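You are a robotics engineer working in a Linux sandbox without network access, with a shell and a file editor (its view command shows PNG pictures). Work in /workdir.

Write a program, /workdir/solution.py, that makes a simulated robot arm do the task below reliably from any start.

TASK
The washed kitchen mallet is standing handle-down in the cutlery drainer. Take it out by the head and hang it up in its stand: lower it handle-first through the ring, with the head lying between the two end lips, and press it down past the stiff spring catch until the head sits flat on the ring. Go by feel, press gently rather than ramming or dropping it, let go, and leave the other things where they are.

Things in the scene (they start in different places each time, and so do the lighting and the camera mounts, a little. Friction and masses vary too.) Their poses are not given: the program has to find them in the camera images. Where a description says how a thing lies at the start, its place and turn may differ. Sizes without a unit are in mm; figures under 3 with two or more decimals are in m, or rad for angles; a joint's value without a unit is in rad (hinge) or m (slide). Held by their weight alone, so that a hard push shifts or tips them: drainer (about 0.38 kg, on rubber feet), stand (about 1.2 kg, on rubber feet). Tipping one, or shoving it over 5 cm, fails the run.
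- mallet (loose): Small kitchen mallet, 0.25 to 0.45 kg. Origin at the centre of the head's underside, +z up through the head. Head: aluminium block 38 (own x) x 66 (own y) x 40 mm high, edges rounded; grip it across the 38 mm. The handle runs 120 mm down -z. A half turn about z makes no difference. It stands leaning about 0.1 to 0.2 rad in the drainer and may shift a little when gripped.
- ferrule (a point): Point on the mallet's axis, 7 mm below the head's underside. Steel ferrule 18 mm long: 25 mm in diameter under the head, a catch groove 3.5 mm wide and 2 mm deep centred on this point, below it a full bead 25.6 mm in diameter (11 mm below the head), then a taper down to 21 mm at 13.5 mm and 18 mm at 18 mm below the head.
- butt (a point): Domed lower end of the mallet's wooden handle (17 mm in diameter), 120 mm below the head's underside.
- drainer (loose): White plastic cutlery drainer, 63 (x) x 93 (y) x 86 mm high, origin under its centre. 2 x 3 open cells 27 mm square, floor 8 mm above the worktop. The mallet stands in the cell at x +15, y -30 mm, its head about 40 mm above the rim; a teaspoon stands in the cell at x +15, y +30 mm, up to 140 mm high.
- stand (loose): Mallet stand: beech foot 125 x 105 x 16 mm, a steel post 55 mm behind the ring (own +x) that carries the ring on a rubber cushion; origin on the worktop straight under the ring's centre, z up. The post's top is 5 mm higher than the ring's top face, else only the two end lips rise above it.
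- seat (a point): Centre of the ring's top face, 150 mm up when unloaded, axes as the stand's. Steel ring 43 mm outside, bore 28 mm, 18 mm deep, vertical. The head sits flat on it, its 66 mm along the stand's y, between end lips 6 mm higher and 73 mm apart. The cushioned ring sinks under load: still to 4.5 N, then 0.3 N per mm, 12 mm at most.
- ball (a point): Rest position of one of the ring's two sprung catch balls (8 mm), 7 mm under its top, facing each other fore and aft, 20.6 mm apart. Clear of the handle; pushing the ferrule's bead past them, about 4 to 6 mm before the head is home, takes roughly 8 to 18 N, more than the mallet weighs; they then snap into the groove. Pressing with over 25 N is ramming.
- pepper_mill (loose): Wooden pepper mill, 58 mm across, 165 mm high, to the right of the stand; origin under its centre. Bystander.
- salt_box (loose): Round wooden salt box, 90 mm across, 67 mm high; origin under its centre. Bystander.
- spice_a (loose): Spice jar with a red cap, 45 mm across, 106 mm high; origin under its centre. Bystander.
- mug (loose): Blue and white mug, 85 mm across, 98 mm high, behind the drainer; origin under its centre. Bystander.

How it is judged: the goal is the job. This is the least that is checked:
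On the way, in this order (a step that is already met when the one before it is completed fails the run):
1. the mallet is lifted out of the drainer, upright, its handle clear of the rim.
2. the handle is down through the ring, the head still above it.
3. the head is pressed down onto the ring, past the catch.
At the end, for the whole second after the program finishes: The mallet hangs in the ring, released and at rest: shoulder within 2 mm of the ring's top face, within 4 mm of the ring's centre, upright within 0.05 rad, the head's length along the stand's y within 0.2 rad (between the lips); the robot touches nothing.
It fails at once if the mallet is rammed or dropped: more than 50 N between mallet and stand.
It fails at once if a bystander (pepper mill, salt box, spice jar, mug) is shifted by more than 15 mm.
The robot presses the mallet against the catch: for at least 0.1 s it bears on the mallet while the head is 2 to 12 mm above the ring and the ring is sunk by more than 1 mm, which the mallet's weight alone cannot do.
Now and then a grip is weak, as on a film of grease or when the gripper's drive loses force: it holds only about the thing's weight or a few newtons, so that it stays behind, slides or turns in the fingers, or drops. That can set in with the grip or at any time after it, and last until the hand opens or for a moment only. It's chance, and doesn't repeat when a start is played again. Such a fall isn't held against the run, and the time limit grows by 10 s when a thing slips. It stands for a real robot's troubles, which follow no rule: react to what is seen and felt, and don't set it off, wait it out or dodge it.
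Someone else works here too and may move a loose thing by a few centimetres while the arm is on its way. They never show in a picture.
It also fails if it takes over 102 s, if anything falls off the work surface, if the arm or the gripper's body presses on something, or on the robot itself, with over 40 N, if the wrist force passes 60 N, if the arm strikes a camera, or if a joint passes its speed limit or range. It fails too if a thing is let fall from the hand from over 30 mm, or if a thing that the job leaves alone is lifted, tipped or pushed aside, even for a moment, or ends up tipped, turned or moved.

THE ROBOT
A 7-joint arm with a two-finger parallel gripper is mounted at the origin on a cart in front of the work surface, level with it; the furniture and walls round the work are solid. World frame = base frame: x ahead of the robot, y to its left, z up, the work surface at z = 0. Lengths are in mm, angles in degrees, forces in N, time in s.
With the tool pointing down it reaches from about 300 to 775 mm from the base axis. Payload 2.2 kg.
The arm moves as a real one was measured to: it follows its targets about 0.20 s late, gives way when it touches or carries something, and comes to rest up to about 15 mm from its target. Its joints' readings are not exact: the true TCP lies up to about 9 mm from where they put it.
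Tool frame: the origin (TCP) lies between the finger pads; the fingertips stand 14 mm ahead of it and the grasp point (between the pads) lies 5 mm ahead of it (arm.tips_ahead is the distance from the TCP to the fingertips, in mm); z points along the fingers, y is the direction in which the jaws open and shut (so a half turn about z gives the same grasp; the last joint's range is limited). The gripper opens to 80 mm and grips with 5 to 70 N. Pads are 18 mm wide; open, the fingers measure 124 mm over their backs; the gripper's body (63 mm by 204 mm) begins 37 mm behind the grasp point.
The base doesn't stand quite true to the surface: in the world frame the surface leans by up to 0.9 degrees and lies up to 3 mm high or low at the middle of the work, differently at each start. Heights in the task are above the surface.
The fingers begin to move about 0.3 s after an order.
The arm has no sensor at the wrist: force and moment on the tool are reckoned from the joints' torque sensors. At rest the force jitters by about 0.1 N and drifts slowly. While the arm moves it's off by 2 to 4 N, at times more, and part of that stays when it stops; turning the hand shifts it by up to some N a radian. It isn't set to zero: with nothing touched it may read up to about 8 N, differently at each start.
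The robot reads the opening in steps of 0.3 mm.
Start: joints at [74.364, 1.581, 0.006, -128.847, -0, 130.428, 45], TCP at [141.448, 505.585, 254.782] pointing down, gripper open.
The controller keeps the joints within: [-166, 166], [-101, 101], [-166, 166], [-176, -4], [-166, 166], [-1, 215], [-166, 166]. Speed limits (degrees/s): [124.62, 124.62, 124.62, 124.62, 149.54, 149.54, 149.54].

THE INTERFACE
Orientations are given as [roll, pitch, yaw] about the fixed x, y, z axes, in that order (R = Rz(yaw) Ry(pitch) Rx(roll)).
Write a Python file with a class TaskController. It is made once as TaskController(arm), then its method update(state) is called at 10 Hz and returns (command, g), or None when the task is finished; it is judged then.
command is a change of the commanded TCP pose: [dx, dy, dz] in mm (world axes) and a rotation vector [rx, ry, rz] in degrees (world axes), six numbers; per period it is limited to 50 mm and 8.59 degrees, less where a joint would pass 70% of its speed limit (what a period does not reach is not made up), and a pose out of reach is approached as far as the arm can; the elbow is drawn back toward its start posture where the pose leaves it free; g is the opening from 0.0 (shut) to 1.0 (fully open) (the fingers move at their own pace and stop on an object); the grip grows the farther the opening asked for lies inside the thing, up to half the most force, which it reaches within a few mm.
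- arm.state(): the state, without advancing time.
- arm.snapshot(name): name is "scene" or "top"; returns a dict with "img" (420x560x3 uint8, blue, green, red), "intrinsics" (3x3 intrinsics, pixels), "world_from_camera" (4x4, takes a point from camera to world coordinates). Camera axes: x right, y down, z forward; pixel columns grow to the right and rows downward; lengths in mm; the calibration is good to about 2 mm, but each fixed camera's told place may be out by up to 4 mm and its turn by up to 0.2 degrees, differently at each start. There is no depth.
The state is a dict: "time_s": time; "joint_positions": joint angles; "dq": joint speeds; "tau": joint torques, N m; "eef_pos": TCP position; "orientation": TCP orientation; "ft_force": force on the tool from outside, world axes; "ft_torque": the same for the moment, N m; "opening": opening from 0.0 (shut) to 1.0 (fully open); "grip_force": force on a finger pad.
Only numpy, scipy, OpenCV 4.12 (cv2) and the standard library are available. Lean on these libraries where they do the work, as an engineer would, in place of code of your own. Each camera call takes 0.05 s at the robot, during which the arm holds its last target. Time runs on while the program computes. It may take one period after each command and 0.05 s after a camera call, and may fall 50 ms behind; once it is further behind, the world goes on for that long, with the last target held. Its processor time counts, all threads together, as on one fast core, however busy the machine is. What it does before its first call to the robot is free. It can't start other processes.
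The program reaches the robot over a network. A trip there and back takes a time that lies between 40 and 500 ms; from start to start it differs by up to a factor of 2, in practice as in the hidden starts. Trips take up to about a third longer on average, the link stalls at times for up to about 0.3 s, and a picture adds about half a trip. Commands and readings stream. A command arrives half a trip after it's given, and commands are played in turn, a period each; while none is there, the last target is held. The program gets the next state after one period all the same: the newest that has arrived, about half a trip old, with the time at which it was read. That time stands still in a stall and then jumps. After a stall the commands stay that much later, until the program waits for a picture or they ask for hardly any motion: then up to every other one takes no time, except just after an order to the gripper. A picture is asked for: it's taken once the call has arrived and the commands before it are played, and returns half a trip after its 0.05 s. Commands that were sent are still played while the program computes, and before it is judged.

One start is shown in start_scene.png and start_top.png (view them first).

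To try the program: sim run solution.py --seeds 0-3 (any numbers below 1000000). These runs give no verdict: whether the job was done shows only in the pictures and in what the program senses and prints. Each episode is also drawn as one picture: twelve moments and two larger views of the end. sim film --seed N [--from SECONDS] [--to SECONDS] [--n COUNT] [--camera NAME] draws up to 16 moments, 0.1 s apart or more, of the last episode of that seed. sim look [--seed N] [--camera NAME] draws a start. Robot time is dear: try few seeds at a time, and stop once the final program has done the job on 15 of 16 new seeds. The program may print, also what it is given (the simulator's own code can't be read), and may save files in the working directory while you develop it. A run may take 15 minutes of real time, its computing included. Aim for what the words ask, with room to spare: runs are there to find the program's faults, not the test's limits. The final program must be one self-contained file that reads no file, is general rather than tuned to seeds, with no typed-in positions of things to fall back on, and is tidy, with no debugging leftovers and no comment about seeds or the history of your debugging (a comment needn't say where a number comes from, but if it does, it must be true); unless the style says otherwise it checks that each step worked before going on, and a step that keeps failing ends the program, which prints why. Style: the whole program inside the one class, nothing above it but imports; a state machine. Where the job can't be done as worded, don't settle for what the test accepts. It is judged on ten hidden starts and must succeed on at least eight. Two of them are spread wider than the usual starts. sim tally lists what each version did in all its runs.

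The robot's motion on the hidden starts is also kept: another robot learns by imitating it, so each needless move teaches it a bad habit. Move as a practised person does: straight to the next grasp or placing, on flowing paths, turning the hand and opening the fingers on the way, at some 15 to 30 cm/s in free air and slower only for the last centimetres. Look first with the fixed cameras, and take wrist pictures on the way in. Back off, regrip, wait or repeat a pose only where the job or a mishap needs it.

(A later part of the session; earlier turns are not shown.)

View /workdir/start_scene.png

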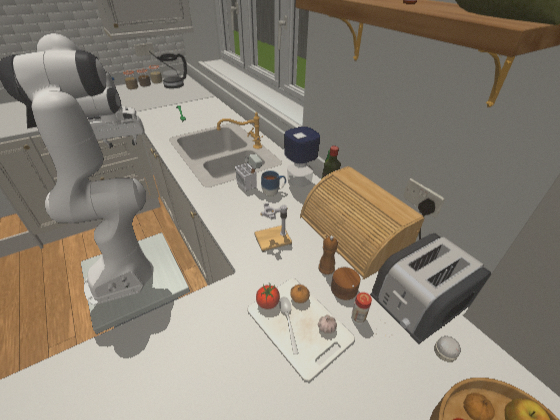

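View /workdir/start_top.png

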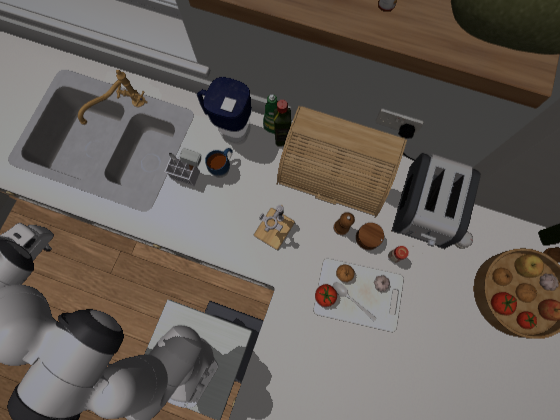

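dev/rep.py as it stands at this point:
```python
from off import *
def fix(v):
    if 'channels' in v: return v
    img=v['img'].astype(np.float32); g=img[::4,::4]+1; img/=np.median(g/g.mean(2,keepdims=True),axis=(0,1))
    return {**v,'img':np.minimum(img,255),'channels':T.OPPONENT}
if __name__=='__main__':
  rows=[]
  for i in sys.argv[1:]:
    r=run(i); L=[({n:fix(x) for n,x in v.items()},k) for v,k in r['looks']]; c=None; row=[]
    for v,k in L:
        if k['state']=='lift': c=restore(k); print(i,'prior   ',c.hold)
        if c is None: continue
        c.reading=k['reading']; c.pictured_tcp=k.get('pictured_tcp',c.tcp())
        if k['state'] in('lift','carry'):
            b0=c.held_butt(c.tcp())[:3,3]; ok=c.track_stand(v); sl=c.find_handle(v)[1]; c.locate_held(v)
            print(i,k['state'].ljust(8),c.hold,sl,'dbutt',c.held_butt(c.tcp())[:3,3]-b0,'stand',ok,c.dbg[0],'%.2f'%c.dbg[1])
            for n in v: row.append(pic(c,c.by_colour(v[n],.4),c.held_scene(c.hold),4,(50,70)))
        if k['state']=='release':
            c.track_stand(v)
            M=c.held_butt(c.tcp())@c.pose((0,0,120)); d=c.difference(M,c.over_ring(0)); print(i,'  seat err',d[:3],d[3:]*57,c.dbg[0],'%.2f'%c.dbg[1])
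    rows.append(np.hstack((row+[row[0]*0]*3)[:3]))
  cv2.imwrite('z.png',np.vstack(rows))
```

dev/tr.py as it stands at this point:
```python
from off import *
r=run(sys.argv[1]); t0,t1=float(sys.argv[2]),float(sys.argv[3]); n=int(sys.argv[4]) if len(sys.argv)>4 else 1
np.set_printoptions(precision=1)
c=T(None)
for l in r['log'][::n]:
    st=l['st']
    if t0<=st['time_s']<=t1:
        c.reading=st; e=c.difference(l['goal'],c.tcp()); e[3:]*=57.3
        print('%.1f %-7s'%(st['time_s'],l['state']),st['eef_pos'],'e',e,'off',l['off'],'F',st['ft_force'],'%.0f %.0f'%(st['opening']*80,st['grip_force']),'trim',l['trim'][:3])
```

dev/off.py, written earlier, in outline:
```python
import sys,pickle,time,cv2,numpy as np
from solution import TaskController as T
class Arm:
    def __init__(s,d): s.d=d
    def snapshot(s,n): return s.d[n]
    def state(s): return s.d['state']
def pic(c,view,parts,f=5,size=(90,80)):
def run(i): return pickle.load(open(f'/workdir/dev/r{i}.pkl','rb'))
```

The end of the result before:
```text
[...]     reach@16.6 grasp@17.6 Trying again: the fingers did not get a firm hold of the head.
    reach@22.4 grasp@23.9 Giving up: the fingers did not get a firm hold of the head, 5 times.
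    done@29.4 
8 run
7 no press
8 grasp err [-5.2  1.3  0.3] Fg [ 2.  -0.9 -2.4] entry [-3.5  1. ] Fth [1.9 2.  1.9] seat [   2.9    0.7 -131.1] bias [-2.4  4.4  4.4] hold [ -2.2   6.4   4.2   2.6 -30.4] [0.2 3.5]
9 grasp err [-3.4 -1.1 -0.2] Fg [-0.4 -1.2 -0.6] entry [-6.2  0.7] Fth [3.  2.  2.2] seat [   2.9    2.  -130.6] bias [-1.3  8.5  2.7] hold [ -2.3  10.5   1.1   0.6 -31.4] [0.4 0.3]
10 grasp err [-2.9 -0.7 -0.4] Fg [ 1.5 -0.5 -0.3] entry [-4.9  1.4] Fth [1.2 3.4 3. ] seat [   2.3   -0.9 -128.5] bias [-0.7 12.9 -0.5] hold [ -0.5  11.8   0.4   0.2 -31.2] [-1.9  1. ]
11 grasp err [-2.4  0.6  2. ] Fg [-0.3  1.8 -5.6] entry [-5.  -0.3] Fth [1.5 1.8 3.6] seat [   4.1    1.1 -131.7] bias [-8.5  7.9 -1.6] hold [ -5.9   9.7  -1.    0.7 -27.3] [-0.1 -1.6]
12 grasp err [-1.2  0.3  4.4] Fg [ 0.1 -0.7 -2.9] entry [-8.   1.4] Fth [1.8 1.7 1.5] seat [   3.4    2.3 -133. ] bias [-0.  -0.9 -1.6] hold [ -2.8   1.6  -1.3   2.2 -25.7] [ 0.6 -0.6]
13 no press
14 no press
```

```bash
cd /workdir/dev; cat > td.py <<'E'
from rep import *
rows=[]
for i in sys.argv[1:]:
    r=run(i); L=r['looks']; v,k=L[1]; c=restore(k); d0=c.drainer.copy()
    a=pic(c,L[0][0]['scene'],c.drainer_scene(d0),4,(60,50)); b=pic(c,v['scene'],c.drainer_scene(d0),4,(60,50))
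    ok=c.track_drainer(v,False); print(i,ok,d0,c.drainer-d0); c.locate_hand(v); print(c.bias)
    rows.append(np.hstack([a,b,pic(c,v['scene'],c.drainer_scene(c.drainer),4,(60,50)),pic(c,v['scene'],c.hand_scene(c.bias),4,(60,70))]))
cv2.imwrite('z.png',np.vstack(rows))
E
python3 td.py 7 13 14 10; python3 tr.py 12 9.5 15.5 | cut -c1-150
```

View /workdir/dev/z.png

```text
7 True [532.2  265.1    4.76   0.32   0.99   0.53   0.1   -0.16   0.  ] [-171.59 -104.84   -0.      0.21   -0.15    0.     -0.01   -0.      0.01]
[1.55 4.68 2.43]
13 True [596.12 123.4    2.05  -0.26   0.18   0.27   0.14  -0.12   0.28] [-48.87  40.67   0.02   0.25  -0.08  -0.    -0.01   0.     0.01]
[-7.53  5.   -3.77]
14 True [416.39 285.55   0.06   0.26   0.32   0.34   0.13  -0.15  -0.11] [-23.06 207.67  -0.05   0.19  -0.01  -0.01  -0.    -0.    -0.  ]
[-8.96  1.86  0.92]
10 True [466.91  61.39   3.82   0.34   0.41  -0.13   0.12  -0.16   0.01] [0. 0. 0. 0. 0. 0. 0. 0. 0.]
[-0.71 12.94 -0.5 ]
9.8 carry   [436.7 156.9 318.6] e [ 7.6 -3.4  4.8  0.4 -1.5  0.1] off [-119.   328.    20.9] F [ 1.8  5.1 -1.3] 38 35 trim [ 0.4 -0.4  0.5]
9.9 carry   [436.7 156.9 318.6] e [ 11.8 -16.    7.1   0.4  -1.4   0.1] off [-119.   328.    20.9] F [ 1.8  5.1 -1.2] 38 35 trim [ 0.4 -0.4  0.6]
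10.0 carry   [436.9 157.  318.7] e [ 18.4 -36.    9.5   0.3  -1.3   0.1] off [-118.7  328.1   21. ] F [ 1.7  5.5 -1.6] 38 35 trim [ 0.4 -0.4  0.6]
10.1 carry   [437.8 156.7 319. ] e [ 25.9 -60.6  11.3   0.3  -1.    0.2] off [-117.2  327.8   21.3] F [ 1.7  5.6 -3.1] 38 35 trim [ 0.4 -0.3  0.6]
10.2 carry   [438.9 155.5 319.6] e [ 33.5 -85.   12.4   0.3  -0.8   0.2] off [-115.6  326.4   21.9] F [ 2.1  5.6 -4. ] 38 35 trim [ 0.3 -0.3  0.6]
10.3 carry   [441.6 151.3 321.8] e [  39.5 -106.4   11.5    0.3   -0.4    0. ] off [-112.2  322.    24.1] F [ 1.1  7.4 -5.7] 38 35 trim [ 0.3 -0.3  0.
10.4 carry   [448.4 136.6 325.9] e [  41.4 -117.4    8.4    0.2    0.2   -0.3] off [-104.   307.4   28.3] F [ 0.6  6.8 -3.5] 38 35 trim [ 0.3 -0.3  0.
10.5 carry   [453.9 123.5 328.5] e [  44.6 -129.9    6.5    0.1    0.6   -0.3] off [-97.7 294.4  30.9] F [ 1.4  5.7 -4.6] 38 35 trim [ 0.3 -0.3  0.6]
10.6 carry   [466.1  89.4 334.6] e [  41.1 -121.4    0.9   -0.1    1.2   -0.2] off [-84.1 260.8  37. ] F [ 1.7  6.5 -3.9] 38 35 trim [ 0.2 -0.2  0.6]
10.7 carry   [473.3  63.8 338.9] e [  42.6 -121.5   -3.3   -0.3    1.6   -0.1] off [-76.1 235.6  41.3] F [ 0.4  5.3 -2.7] 38 35 trim [ 0.2 -0.2  0.6]
10.8 carry   [480.1  36.7 342. ] e [  44.5 -120.1   -6.8   -0.4    1.8   -0. ] off [-68.9 208.6  44.5] F [ 2.2  4.1 -4. ] 38 35 trim [ 0.2 -0.2  0.6]
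10.9 carry   [487.3   8.8 342.2] e [  46.  -117.8   -7.9   -0.4    1.7    0. ] off [-62.1 180.6  44.6] F [-1.1  4.1 -3.9] 38 35 trim [ 0.2 -0.2  0.6]
11.0 carry   [493.9 -13.9 340.3] e [  47.8 -120.    -7.8   -0.4    1.5   -0. ] off [-56.2 157.6  42.7] F [ 0.7  5.5 -4.7] 38 35 trim [ 0.2 -0.2  0.5]
11.1 carry   [501.2 -36.8 338.3] e [  47.3 -117.    -8.5   -0.2    1.3   -0. ] off [-49.6 134.2  40.6] F [ 1.2  6.3 -3.8] 38 35 trim [ 0.2 -0.1  0.5]
11.2 carry   [508.1 -57.9 337.1] e [  44.6 -108.2  -10.9    0.     1.1   -0.1] off [-43.1 112.3  39.4] F [ 1.7  4.1 -4.9] 38 35 trim [ 0.1 -0.1  0.5]
11.3 carry   [517.7 -88.3 336.3] e [ 36.4 -81.8 -13.9   0.5   1.   -0.2] off [-34.   80.6  38.6] F [ 0.   4.9 -3.4] 38 35 trim [ 0.1 -0.1  0.5]
11.4 carry   [ 526.2 -116.6  335.7] e [ 27.9 -53.8 -14.    1.1   0.8  -0.3] off [-25.8  51.   38. ] F [ 1.6  4.6 -2.1] 38 35 trim [ 0.1 -0.1  0.5]
11.5 carry   [ 534.2 -139.7  334.4] e [ 19.9 -30.6 -12.7   1.2   0.9  -0.2] off [-17.7  27.5  36.7] F [ 2.2  3.7 -2.2] 38 35 trim [ 0.1 -0.1  0.5]
11.6 carry   [ 542.  -158.6  331.6] e [ 12.1 -11.7  -9.9   1.    1.   -0. ] off [-9.7  9.  34. ] F [ 1.7  5.  -3.8] 38 35 trim [ 0.1 -0.1  0.5]
11.7 carry   [ 546.3 -166.8  329.3] e [ 7.8 -3.5 -7.6  0.9  1.   0.1] off [-5.3  1.3 31.6] F [ 1.9  4.9 -3.7] 38 35 trim [ 0.1 -0.1  0.5]
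11.8 carry   [ 551.1 -172.6  325.5] e [ 3.   2.2 -3.8  0.8  0.8  0.1] off [-0.8 -4.2 27.8] F [ 1.8  5.2 -2.3] 38 35 trim [ 0.1 -0.1  0.5]
11.9 thread  [ 552.8 -172.6  324.3] e [ 1.3  2.3 -2.8  0.8  0.8  0.1] off [ 2.2 -0.9 27.3] F [ 1.5  4.8 -2.8] 38 35 trim [ 0.  -0.1  0.3]
12.4 thread  [ 554.9 -170.8  323.6] e [-0.8  0.4 -3.2  0.6  0.8 -0.1] off [ 2.  -1.7 27.2] F [ 1.8  4.6 -4.1] 38 35 trim [-0.1 -0.1  0.1]
12.5 thread  [ 555.  -170.8  323.6] e [-0.7  0.3 -5.5  0.6  0.8 -0.1] off [ 2.  -1.7 27.2] F [ 1.7  4.8 -4. ] 38 35 trim [-0.1 -0.   0. ]
12.6 thread  [ 555.  -170.7  323.6] e [-0.6  0.  -8.5  0.7  0.8 -0.2] off [ 2.  -1.5 27.2] F [ 1.5  5.1 -4.3] 38 35 trim [-0.2  0.   0. ]
12.7 thread  [ 555.1 -170.5  323.5] e [ -0.5  -0.4 -11.4   0.7   0.8  -0.2] off [ 2.1 -1.3 27. ] F [ 1.2  5.4 -4.1] 38 35 trim [-0.3  0.   0. ]
12.8 thread  [ 555.  -170.5  322.8] e [ -0.4  -0.5 -13.6   0.7   0.7  -0.2] off [ 1.9 -1.1 26.4] F [ 1.4  5.7 -4.2] 38 35 trim [-0.4  0.   0. ]
12.9 thread  [ 555.  -170.5  322.4] e [ -0.3  -0.7 -15.7   0.7   0.7  -0.2] off [ 1.8 -1.1 26. ] F [ 1.3  5.9 -3.9] 38 35 trim [-0.5 -0.   0. ]
13.1 thread  [ 554.8 -170.9  317.9] e [  0.   -0.4 -13.5   0.6   0.2  -0.1] off [ 0.5 -1.1 21.4] F [ 1.2  6.2 -3.9] 38 35 trim [-0.5 -0.   0. ]
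13.2 thread  [ 554.6 -171.   313.8] e [  0.2  -0.2 -12.4   0.5  -0.1  -0. ] off [-0.6 -0.9 17.4] F [ 0.9  6.3 -3.3] 38 35 trim [-0.5 -0.   0. ]
13.3 thread  [ 554.1 -171.1  309.1] e [  0.8  -0.2 -10.6   0.3  -0.6   0. ] off [-2.3 -0.5 12.6] F [ 0.3  6.5 -2.7] 38 35 trim [-0.4 -0.   0. ]
13.3 thread  [ 553.3 -170.9  305.3] e [ 1.6 -0.3 -9.9  0.1 -1.   0.1] off [-4.  -0.   8.9] F [ 0.3  5.8 -3.6] 38 35 trim [-0.3 -0.   0. ]
13.5 thread  [ 551.8 -170.7  299.7] e [ 3.  -0.6 -7.3 -0.1 -1.5  0.1] off [-6.9  0.8  3.3] F [ 0.5  5.9 -4.1] 38 35 trim [ 0.  -0.1  0. ]
13.6 thread  [ 551.3 -170.7  296.5] e [ 3.6 -0.6 -7.1 -0.2 -1.7  0.1] off [-7.8  1.2  0.2] F [-0.3  5.6 -3.5] 38 35 trim [ 0.3 -0.2  0. ]
13.7 thread  [ 551.2 -170.6  293.7] e [ 3.7 -0.7 -7.2 -0.3 -1.7  0.1] off [-8.   1.4 -2.7] F [ 0.9  5.  -2.5] 38 35 trim [ 0.7 -0.2  0. ]
13.7 thread  [ 551.5 -170.5  291.5] e [ 3.4 -0.8 -8.1 -0.3 -1.6  0.1] off [-7.5  1.6 -4.9] F [ 1.1  4.8 -2.6] 38 35 trim [ 1.  -0.3  0. ]
13.8 thread  [ 552.3 -170.1  288.7] e [ 2.5 -1.2 -8.3 -0.3 -1.3  0.1] off [-5.9  2.  -7.6] F [ 1.8  5.4 -2.2] 38 35 trim [ 1.2 -0.4  0. ]
13.9 thread  [ 553.2 -170.3  286.7] e [ 1.7 -0.9 -9.3 -0.3 -1.1  0. ] off [-4.4  1.6 -9.7] F [ 2.6  4.7 -1.4] 38 35 trim [ 1.4 -0.5  0. ]
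14.1 thread  [ 553.8 -171.   283.5] e [ 1.1 -0.3 -9.5 -0.2 -0.8  0. ] off [ -3.2   0.9 -12.9] F [ 1.9  4.5 -1.9] 38 35 trim [ 1.5 -0.5  0. ]
14.2 thread  [ 554.  -171.2  280.7] e [  0.9  -0.  -11.6  -0.2  -0.7   0. ] off [ -2.7   0.6 -15.7] F [ 2.1  4.8 -1.9] 38 35 trim [ 1.6 -0.5  0. ]
14.2 thread  [ 553.9 -171.1  277.3] e [  0.9  -0.2 -15.5  -0.2  -0.6   0. ] off [ -2.5   0.7 -19.1] F [ 1.7  4.8 -3.5] 38 35 trim [ 1.6 -0.5  0. ]
14.3 thread  [ 554.  -170.8  274.2] e [  0.9  -0.4 -22.   -0.2  -0.6  -0. ] off [ -2.4   1.  -22.2] F [ 2.   5.2 -2.8] 38 35 trim [ 1.7 -0.6  0. ]
14.4 thread  [ 554.  -170.7  270.6] e [  0.9  -0.6 -29.6  -0.2  -0.5  -0. ] off [ -2.2   1.2 -25.8] F [ 2.1  4.  -2.4] 38 35 trim [ 1.8 -0.6  0. ]
14.6 thread  [ 553.9 -170.5  266.8] e [  1.   -0.8 -37.3  -0.2  -0.4  -0.1] off [ -2.1   1.3 -29.6] F [ 1.1  3.8 -3.6] 38 35 trim [ 1.8 -0.7  0. ]
14.7 thread  [ 553.7 -170.4  261.7] e [  1.1  -0.8 -43.3  -0.2  -0.4  -0.1] off [ -2.    1.3 -34.7] F [ 2.6  5.6 -2.7] 38 35 trim [ 1.9 -0.7  0. ]
14.7 thread  [ 553.6 -170.4  255.1] e [  1.3  -0.9 -46.3  -0.2  -0.3  -0.1] off [ -2.    1.3 -41.3] F [ 2.8  4.6 -3. ] 38 35 trim [ 2.  -0.8  0. ]
14.8 thread  [ 553.4 -170.4  244.8] e [  1.4  -0.9 -43.   -0.1  -0.2  -0.1] off [ -2.    1.3 -51.6] F [ 2.   4.3 -2. ] 38 35 trim [ 2.  -0.8  0. ]
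14.9 thread  [ 553.4 -170.3  233.7] e [  1.5  -0.9 -36.4  -0.1  -0.2  -0.1] off [ -1.9   1.2 -62.8] F [ 1.5  3.8 -3.1] 38 35 trim [ 2.1 -0.9  0. ]
15.1 thread  [ 553.3 -170.5  221.9] e [  1.5  -0.8 -27.5  -0.1  -0.2  -0.1] off [ -1.9   1.1 -74.5] F [ 2.   3.8 -2.9] 38 35 trim [ 2.2 -0.9  0. ]
15.2 press   [ 553.3 -170.6  210.7] e [  1.6  -0.7 -18.8  -0.1  -0.2  -0.1] off [ -2.    0.9 -85.7] F [ 1.6  5.  -5.4] 38 35 trim [ 2.2 -0.9  0. ]
15.3 press   [ 553.3 -170.7  200.6] e [  1.6  -0.5 -11.1  -0.1  -0.2  -0.1] off [ -2.1   0.7 -95.9] F [ 1.   3.5 -4.3] 38 35 trim [ 2.2 -0.9  0. ]
15.3 press   [ 553.3 -170.9  194.2] e [ 1.6 -0.4 -7.3 -0.1 -0.2 -0.1] off [  -2.2    0.5 -102.2] F [ 2.4  3.5 -4.1] 38 35 trim [ 2.2 -0.9  0. ]
15.5 press   [ 552.9 -170.8  189.3] e [ 2.  -0.5 -4.9 -0.1 -0.3 -0.1] off [  -2.8    0.7 -107.1] F [ 2.5  6.3 -3.7] 38 35 trim [ 2.2 -0.9  0. ]
```

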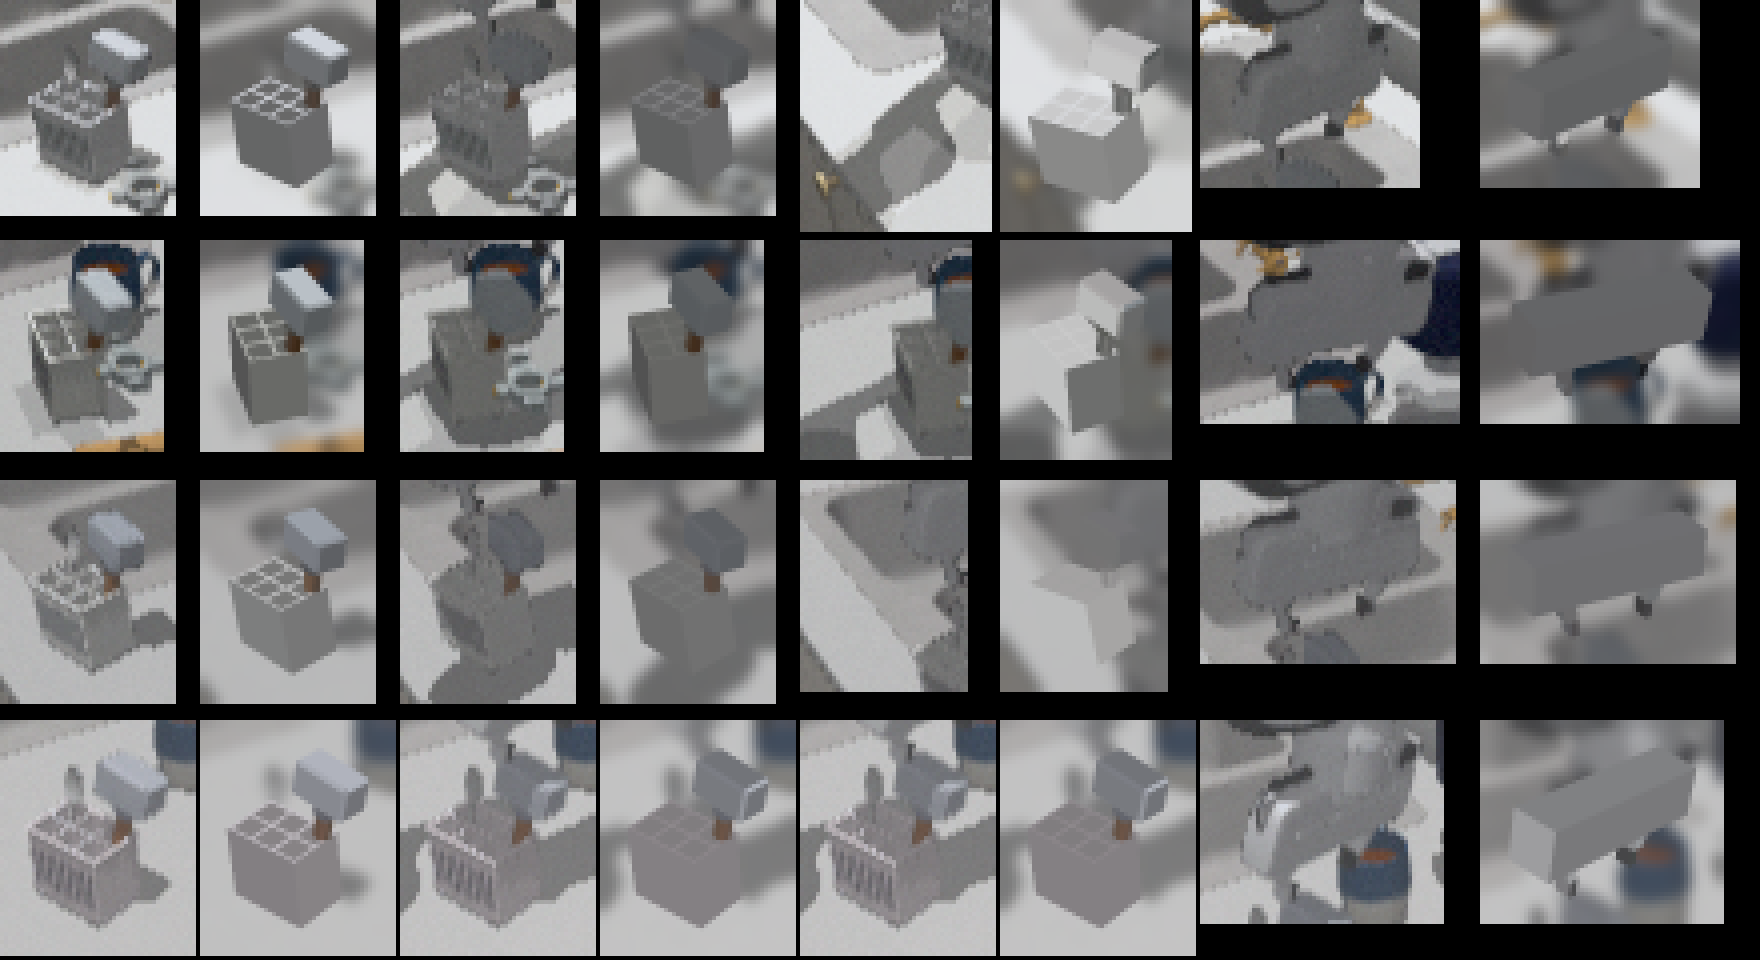

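```bash
cd /workdir/dev; cat > id2.py <<'E'
from off import *
from scipy.optimize import least_squares
c=T(None); S=[]
for i in range(3,15):
    L=run(i)['log']
    t=np.array([l['st']['time_s'] for l in L])
    for k in range(7,len(L)-1):
        l=L[k]; st=l['st']
        if l['state'] in('press','release') or (l['state']=='thread' and l['off'][2]<0) or np.diff(t[k-6:k+1]).max()>.25: continue
        if l['state']=='lift' and l['st']['eef_pos'][2]<230: continue
        c.reading=st; J=c.jacobian(); dq=st['dq']
        e=(c.difference(L[k-3]['cmd'],c.tcp())+c.difference(L[k-4]['cmd'],c.tcp()))/2
        v=c.difference(L[k-2]['cmd'],L[k-5]['cmd'])/.3
        S.append((i,J,dq,e,v,float(st['opening']<.55 and l['state']!='grasp'),l['state']))
sel=[s for s in S if np.abs(s[2][[1,3,5]]).min()>.6 and np.linalg.norm(s[4][:3])<200]
print(len(S),len(sel))
from collections import Counter
print(Counter((s[6],*np.sign(s[2][[1,3,5]]).astype(int).tolist()) for s in sel))
W=np.r_[1,1,1,150,150,150]
J=np.array([s[1] for s in sel]); J[:,:3]/=1000; dq=np.radians([s[2] for s in sel]); e=np.array([s[3] for s in sel]); v=np.array([s[4] for s in sel]); ld=np.array([s[5] for s in sel])
Kq0=np.array([40,30,50,25,35,25,10.])
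def model(p,J=J,dq=dq,ld=ld):
    K=np.einsum('nij,i,nik->njk',J,np.repeat([750*p[14],15*p[15]],3),J)+np.diag(Kq0*p[16])
    tau=p[:7]*np.tanh(dq/.006)+p[7:14]*dq+J[:,2]*3.5*ld[:,None]+p[17]*np.einsum('nij,i,nik,nk->nj',J,np.repeat([37,2],3),J,dq)
    x=np.einsum('nij,nj->ni',J,np.linalg.solve(K,tau[...,None])[...,0]); x[:,:3]*=1000; return x
def res(p,full=True):
    r=(e-model(p)-p[18]*v)*W; u=v*W; n=np.linalg.norm(u,axis=1,keepdims=True)
    al=(r*u).sum(1,keepdims=True)/n; r=r-al*u/n*(1-1/np.sqrt(1+(n*.05)**2))
    r=r/(1+n/100)
    return np.r_[r.ravel(),(p-p0)/np.r_[[1]*7,[3]*7,1,1,1,1,.2]*2] if full else r
p0=np.r_[[.6]*7,4,6,5,5,3,2,1,1,1,1,1,0]
o=least_squares(res,p0,loss='soft_l1'); p=o.x
print('f',p[:7],'d',p[7:14],p[14:]); print(res(p,False).std(0),res(p*np.r_[[0]*7,[1]*12],False).std(0))
for n in('reach','grasp','lift','carry','thread','confirm'):
    m=np.array([s[6]==n for s in sel]); 
    if m.any(): print(n,m.sum(),res(p,False)[m].mean(0),res(p,False)[m].std(0))
E
python3 id2.py
```

```text
1164 306
Counter({('grasp', 1, -1, 1): 69, ('lift', -1, 1, -1): 47, ('thread', 1, -1, 1): 37, ('reach', 1, 1, -1): 36, ('confirm', -1, 1, -1): 25, ('reach', -1, 1, -1): 15, ('reach', -1, -1, 1): 14, ('grasp', -1, -1, 1): 10, ('carry', -1, -1, 1): 9, ('thread', -1, -1, 1): 8, ('grasp', -1, 1, -1): 6, ('grasp', 1, 1, 1): 6, ('carry', 1, 1, 1): 6, ('lift', -1, -1, -1): 5, ('reach', 1, 1, 1): 4, ('reach', -1, -1, -1): 4, ('grasp', 1, 1, -1): 3, ('grasp', -1, -1, -1): 1, ('carry', -1, 1, -1): 1})
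f [0.34 0.51 0.41 0.35 0.99 0.58 0.32] d [5.12 7.25 5.82 7.41 4.   3.03 1.51] [0.38 0.5  1.19 0.41 0.14]
[1.84 2.2  2.68 0.91 0.6  0.86] [2.21 2.27 2.87 1.61 1.08 1.15]
reach 73 [ 0.91 -0.52  0.9   0.28 -0.51  0.31] [3.09 3.7  3.17 0.84 0.74 0.84]
grasp 95 [-0.25  0.2   1.66  0.32 -0.15 -0.  ] [1.11 1.02 1.78 0.78 0.5  0.8 ]
lift 52 [ 0.38 -1.46 -0.34 -0.49  0.2  -0.18] [1.15 0.78 3.85 0.84 0.51 0.6 ]
carry 16 [ 1.11  0.96 -0.8  -0.5   0.24  0.32] [1.93 3.42 2.24 0.66 0.72 0.76]
thread 45 [-0.18 -0.33  0.68 -0.1  -0.28  0.67] [0.4  0.82 1.   0.85 0.25 1.01]
confirm 25 [-0.29 -0.23  1.15 -0.77 -0.27  0.02] [0.58 0.87 1.78 0.89 0.32 0.81]
```

```bash
cd /workdir/dev; cat >> id2.py <<'E'
for s in [s for s in sel if s[6]=='thread'][::9]:
    Jx=s[1].copy(); Jx[:3]/=1000
    print(s[0],s[2],'e',(s[3]-p[18]*s[4])*np.r_[1,1,1,57,57,57])
    q=p.copy(); q[7:14]=0;q[17]=0
    for sg,l in (([0,1,0,-1,0,1,0],0),([0]*7,1),([0,1,0,0,0,0,0],0),([0,0,0,1,0,0,0],0),([0,0,0,0,0,1,0],0),([1,0,0,0,0,0,0],0),([0,0,0,0,1,0,0],0),([0,0,0,0,0,0,1],0)):
        x=model(q,Jx[None],np.array([sg])*1.,np.array([l]))[0]
        if s[0]<6: print('   ',sg,l,x*np.r_[1,1,1,57,57,57],'joint',np.degrees(np.linalg.pinv(s[1]*W[:,None])@(x*W)))
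E
python3 id2.py | tail -n +10;  python3 - <<'E'
from off import *
c=T(None)
for l in run(12)['log']:
    st=l['st']
    if 11<st['time_s']<14.3:
        c.reading=st; print('%.1f'%st['time_s'],st['dq'],c.difference(l['cmd'],l['goal'])*np.r_[1,1,1,57,57,57])
E
```

```text
confirm 25 [-0.29 -0.23  1.15 -0.77 -0.27  0.02] [0.58 0.87 1.78 0.89 0.32 0.81]
3 [-2.   -1.91  6.05 -5.09  0.03  2.38 -0.04] e [-1.41 -1.43 10.66 -0.61 -1.94  0.84]
    [0, 1, 0, -1, 0, 1, 0] 0 [ 1.59 -0.24 -3.09 -0.06 -0.39  0.04] joint [-0.    0.28 -0.04 -0.3  -0.02  0.98  0.01]
    [0, 0, 0, 0, 0, 0, 0] 1 [ 1.94 -0.51  8.29 -0.14 -0.84  0.02] joint [-0.01 -0.65  0.02  0.45 -0.01 -0.23 -0.03]
    [0, 1, 0, 0, 0, 0, 0] 0 [ 1.22 -0.3  -1.64 -0.    0.22 -0.01] joint [ 0.01  0.45 -0.    0.23  0.   -0.    0.01]
    [0, 0, 0, 1, 0, 0, 0] 0 [ 1.07 -0.3   0.79 -0.01  0.03 -0.01] joint [ 0.    0.16  0.    0.29  0.01 -0.15 -0.01]
    [0, 0, 0, 0, 0, 1, 0] 0 [ 1.43 -0.25 -0.66 -0.07 -0.58  0.04] joint [-0.01 -0.   -0.03 -0.25 -0.01  0.83  0.  ]
    [1, 0, 0, 0, 0, 0, 0] 0 [ 0.23  0.92 -0.    0.    0.01  0.09] joint [ 0.06  0.01  0.06  0.    0.02 -0.01  0.01]
    [0, 0, 0, 0, 1, 0, 0] 0 [ 0.2   1.14 -0.04  0.93 -0.17 -0.46] joint [ 0.13  0.   -0.27  0.03  1.05 -0.01 -0.24]
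    [0, 0, 0, 0, 0, 0, 1] 0 [ 0.11  0.52 -0.05 -0.08 -0.05 -0.86] joint [-0.09  0.01  0.18 -0.01 -0.05  0.    0.98]
3 [-0.27  1.19  0.02 -3.67 -0.11  3.66  0.04] e [ 2.77 -1.27  5.6   0.39 -1.55 -1.04]
    [0, 1, 0, -1, 0, 1, 0] 0 [ 1.47 -0.28 -3.13 -0.05 -0.39  0.03] joint [-0.    0.3  -0.01 -0.3  -0.01  0.99  0.01]
    [0, 0, 0, 0, 0, 0, 0] 1 [ 2.1  -0.48  8.08 -0.19 -0.82  0.01] joint [ 0.   -0.66 -0.    0.43 -0.   -0.24 -0.02]
    [0, 1, 0, 0, 0, 0, 0] 0 [ 1.18 -0.25 -1.68  0.05  0.21 -0.  ] joint [-0.    0.45  0.    0.23 -0.    0.    0.  ]
    [0, 0, 0, 1, 0, 0, 0] 0 [ 1.11 -0.24  0.76  0.01  0.03 -0.01] joint [-0.    0.16  0.    0.28  0.   -0.15 -0.  ]
    [0, 0, 0, 0, 0, 1, 0] 0 [ 1.4  -0.27 -0.7  -0.09 -0.57  0.02] joint [-0.    0.   -0.01 -0.25 -0.    0.84  0.  ]
    [1, 0, 0, 0, 0, 0, 0] 0 [ 0.2   0.95 -0.    0.01  0.    0.09] joint [ 0.06 -0.    0.06 -0.    0.03 -0.    0.01]
    [0, 0, 0, 0, 1, 0, 0] 0 [ 0.21  1.17 -0.01  0.91 -0.19 -0.48] joint [ 0.14 -0.   -0.28  0.01  1.04 -0.01 -0.24]
    [0, 0, 0, 0, 0, 0, 1] 0 [ 0.11  0.52 -0.03 -0.09 -0.02 -0.86] joint [-0.09  0.    0.18 -0.   -0.05  0.    0.98]
5 [-1.09  4.97  0.67 -5.14 -0.18  4.5  -1.38] e [ 1.74 -0.58 -2.53  0.54 -1.06  0.7 ]
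    [0, 1, 0, -1, 0, 1, 0] 0 [ 1.41 -0.31 -3.07 -0.11 -0.39 -0.01] joint [ 0.    0.29 -0.   -0.31  0.    1.01 -0.  ]
    [0, 0, 0, 0, 0, 0, 0] 1 [ 2.12 -0.48  8.17 -0.15 -0.83 -0.  ] joint [-0.   -0.66  0.01  0.41 -0.   -0.23  0.01]
    [0, 1, 0, 0, 0, 0, 0] 0 [ 1.19 -0.28 -1.69  0.02  0.21 -0.  ] joint [ 0.01  0.45 -0.    0.23  0.    0.01 -0.  ]
    [0, 0, 0, 1, 0, 0, 0] 0 [ 1.12 -0.28  0.73 -0.    0.03  0.  ] joint [ 0.    0.16 -0.    0.29  0.   -0.16  0.  ]
    [0, 0, 0, 0, 0, 1, 0] 0 [ 1.34 -0.3  -0.65 -0.13 -0.56 -0.01] joint [ 0.    0.01  0.   -0.25  0.    0.85 -0.  ]
    [1, 0, 0, 0, 0, 0, 0] 0 [ 0.23  0.93 -0.    0.01 -0.    0.09] joint [0.06 0.   0.06 0.   0.03 0.   0.01]
    [0, 0, 0, 0, 1, 0, 0] 0 [ 0.27  1.04 -0.01  0.89 -0.2  -0.47] joint [ 0.14  0.01 -0.27  0.    1.06  0.   -0.27]
    [0, 0, 0, 0, 0, 0, 1] 0 [ 0.12  0.52  0.01 -0.05  0.03 -0.86] joint [-0.09  0.    0.18  0.   -0.06 -0.    0.98]
8 [-2.74  2.18  2.54 -1.15  0.73  3.8  -0.64] e [ 3.3  -1.62  2.61  0.15 -1.73  0.63]
10 [-3.04  0.81  2.82 -2.86  0.69  4.94 -0.64] e [ 2.82 -0.64  4.45  0.43 -1.81  0.65]
11.1 [-16.06  19.23 -11.5   18.67  -0.1   -1.31 -28.63] [ 2.41 -1.97  8.81 -0.52 -0.39  1.12]
11.2 [-16.63  20.36 -10.64  21.14   0.    -2.04 -28.46] [ 5.06 -1.37  9.92 -0.25 -1.12  0.95]
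11.3 [-17.34  21.79  -9.28  23.79   0.01  -2.66 -28.  ] [ 8.29 -1.39 11.25 -0.18 -2.03  0.85]
11.4 [-17.79  22.95  -7.17  24.9    3.25  -1.5  -26.57] [ 8.03 -1.46 10.74 -0.14 -1.99  0.82]
11.5 [-17.25  22.72  -3.95  23.37   8.41   0.11 -23.89] [ 7.91 -1.51 10.95 -0.08 -1.93  0.77]
11.6 [-13.82  19.18   0.01  18.55   9.09  -0.03 -16.52] [ 7.25 -1.54 10.59 -0.02 -1.72  0.77]
11.7 [ -8.41  15.    -0.1   13.71   7.2   -0.07 -10.52] [ 6.39 -1.38 10.15  0.1  -1.42  0.77]
11.8 [-4.18  7.22  3.31  5.71  1.82 -0.07 -1.89] [ 5.5  -1.15  9.66  0.24 -1.1   0.78]
11.9 [-3.72  3.99  5.    3.33  0.65  0.02 -0.13] [ 4.85 -1.    9.13  0.37 -0.87  0.75]
12.4 [-0.48  0.01  0.44  0.03 -0.01  0.07 -0.03] [ 4.75 -0.97  8.5   0.42 -0.82  0.73]
12.5 [-0.08 -0.05  0.12 -0.06  0.02  0.02 -0.05] [ 4.78 -1.    7.19  0.43 -0.9   0.72]
12.6 [-0.39 -0.03  0.68  0.05 -0.04  0.05 -0.  ] [ 4.6  -0.99  5.36  0.44 -0.96  0.71]
12.7 [-2.95  0.23  3.14 -0.09  0.02  0.06  0.03] [ 2.86 -0.54  2.82  0.59 -0.58  0.68]
12.8 [-4.2   1.    4.27 -0.02 -0.01 -0.1   0.03] [ 1.23 -0.12  0.43  0.74 -0.24  0.65]
12.9 [-4.46  1.37  4.24  0.    0.07  0.07 -0.05] [-0.16  0.21 -1.58  0.87  0.06  0.63]
13.1 [-4.79  3.52  4.48 -0.02  0.62 -0.07 -0.13] [-1.01  0.43 -2.74  0.96  0.22  0.61]
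13.2 [-4.52  4.3   4.18 -0.04  0.81  0.08 -0.03] [-1.05  0.51 -2.74  1.01  0.21  0.61]
13.3 [-4.39  4.09  4.12 -1.32  0.68  0.02 -0.15] [-1.04  0.61 -2.74  1.04  0.15  0.62]
13.3 [-4.39  3.53  4.06 -1.82  0.74 -0.03 -0.4 ] [-0.93  0.7  -2.74  1.06  0.06  0.63]
13.5 [-4.18  2.4   3.86 -1.84  0.66  0.85 -0.41] [-0.7   0.81 -2.73  1.06 -0.08  0.64]
13.6 [-3.91  1.77  3.79 -2.07  0.55  2.89 -0.34] [-0.38  0.91 -2.72  1.05 -0.24  0.66]
13.7 [-3.73  1.43  3.79 -2.24  0.29  3.84 -0.2 ] [-0.06  1.   -2.72  1.03 -0.4   0.68]
13.7 [-3.5   1.28  3.9  -2.3   0.9   5.65 -0.27] [ 0.25  1.08 -2.72  1.   -0.54  0.7 ]
13.8 [-3.19  1.24  3.63 -2.27 -0.08  6.37  0.1 ] [ 0.44  1.06 -2.71  0.97 -0.67  0.71]
13.9 [-3.31  1.63  3.16 -2.21 -0.01  6.33 -0.24] [ 0.54  0.97 -2.71  0.94 -0.76  0.71]
14.1 [-3.37  1.72  3.1  -2.62  0.05  5.98 -0.47] [ 0.56  0.95 -2.7   0.91 -0.84  0.71]
14.2 [-3.06  1.74  3.2  -3.02  0.01  5.58 -0.12] [ 0.58  0.95 -2.68  0.89 -0.9   0.71]
14.2 [-2.85  1.83  3.12 -3.03 -0.02  5.66 -0.04] [ 0.58  0.93 -2.67  0.88 -0.96  0.71]
```

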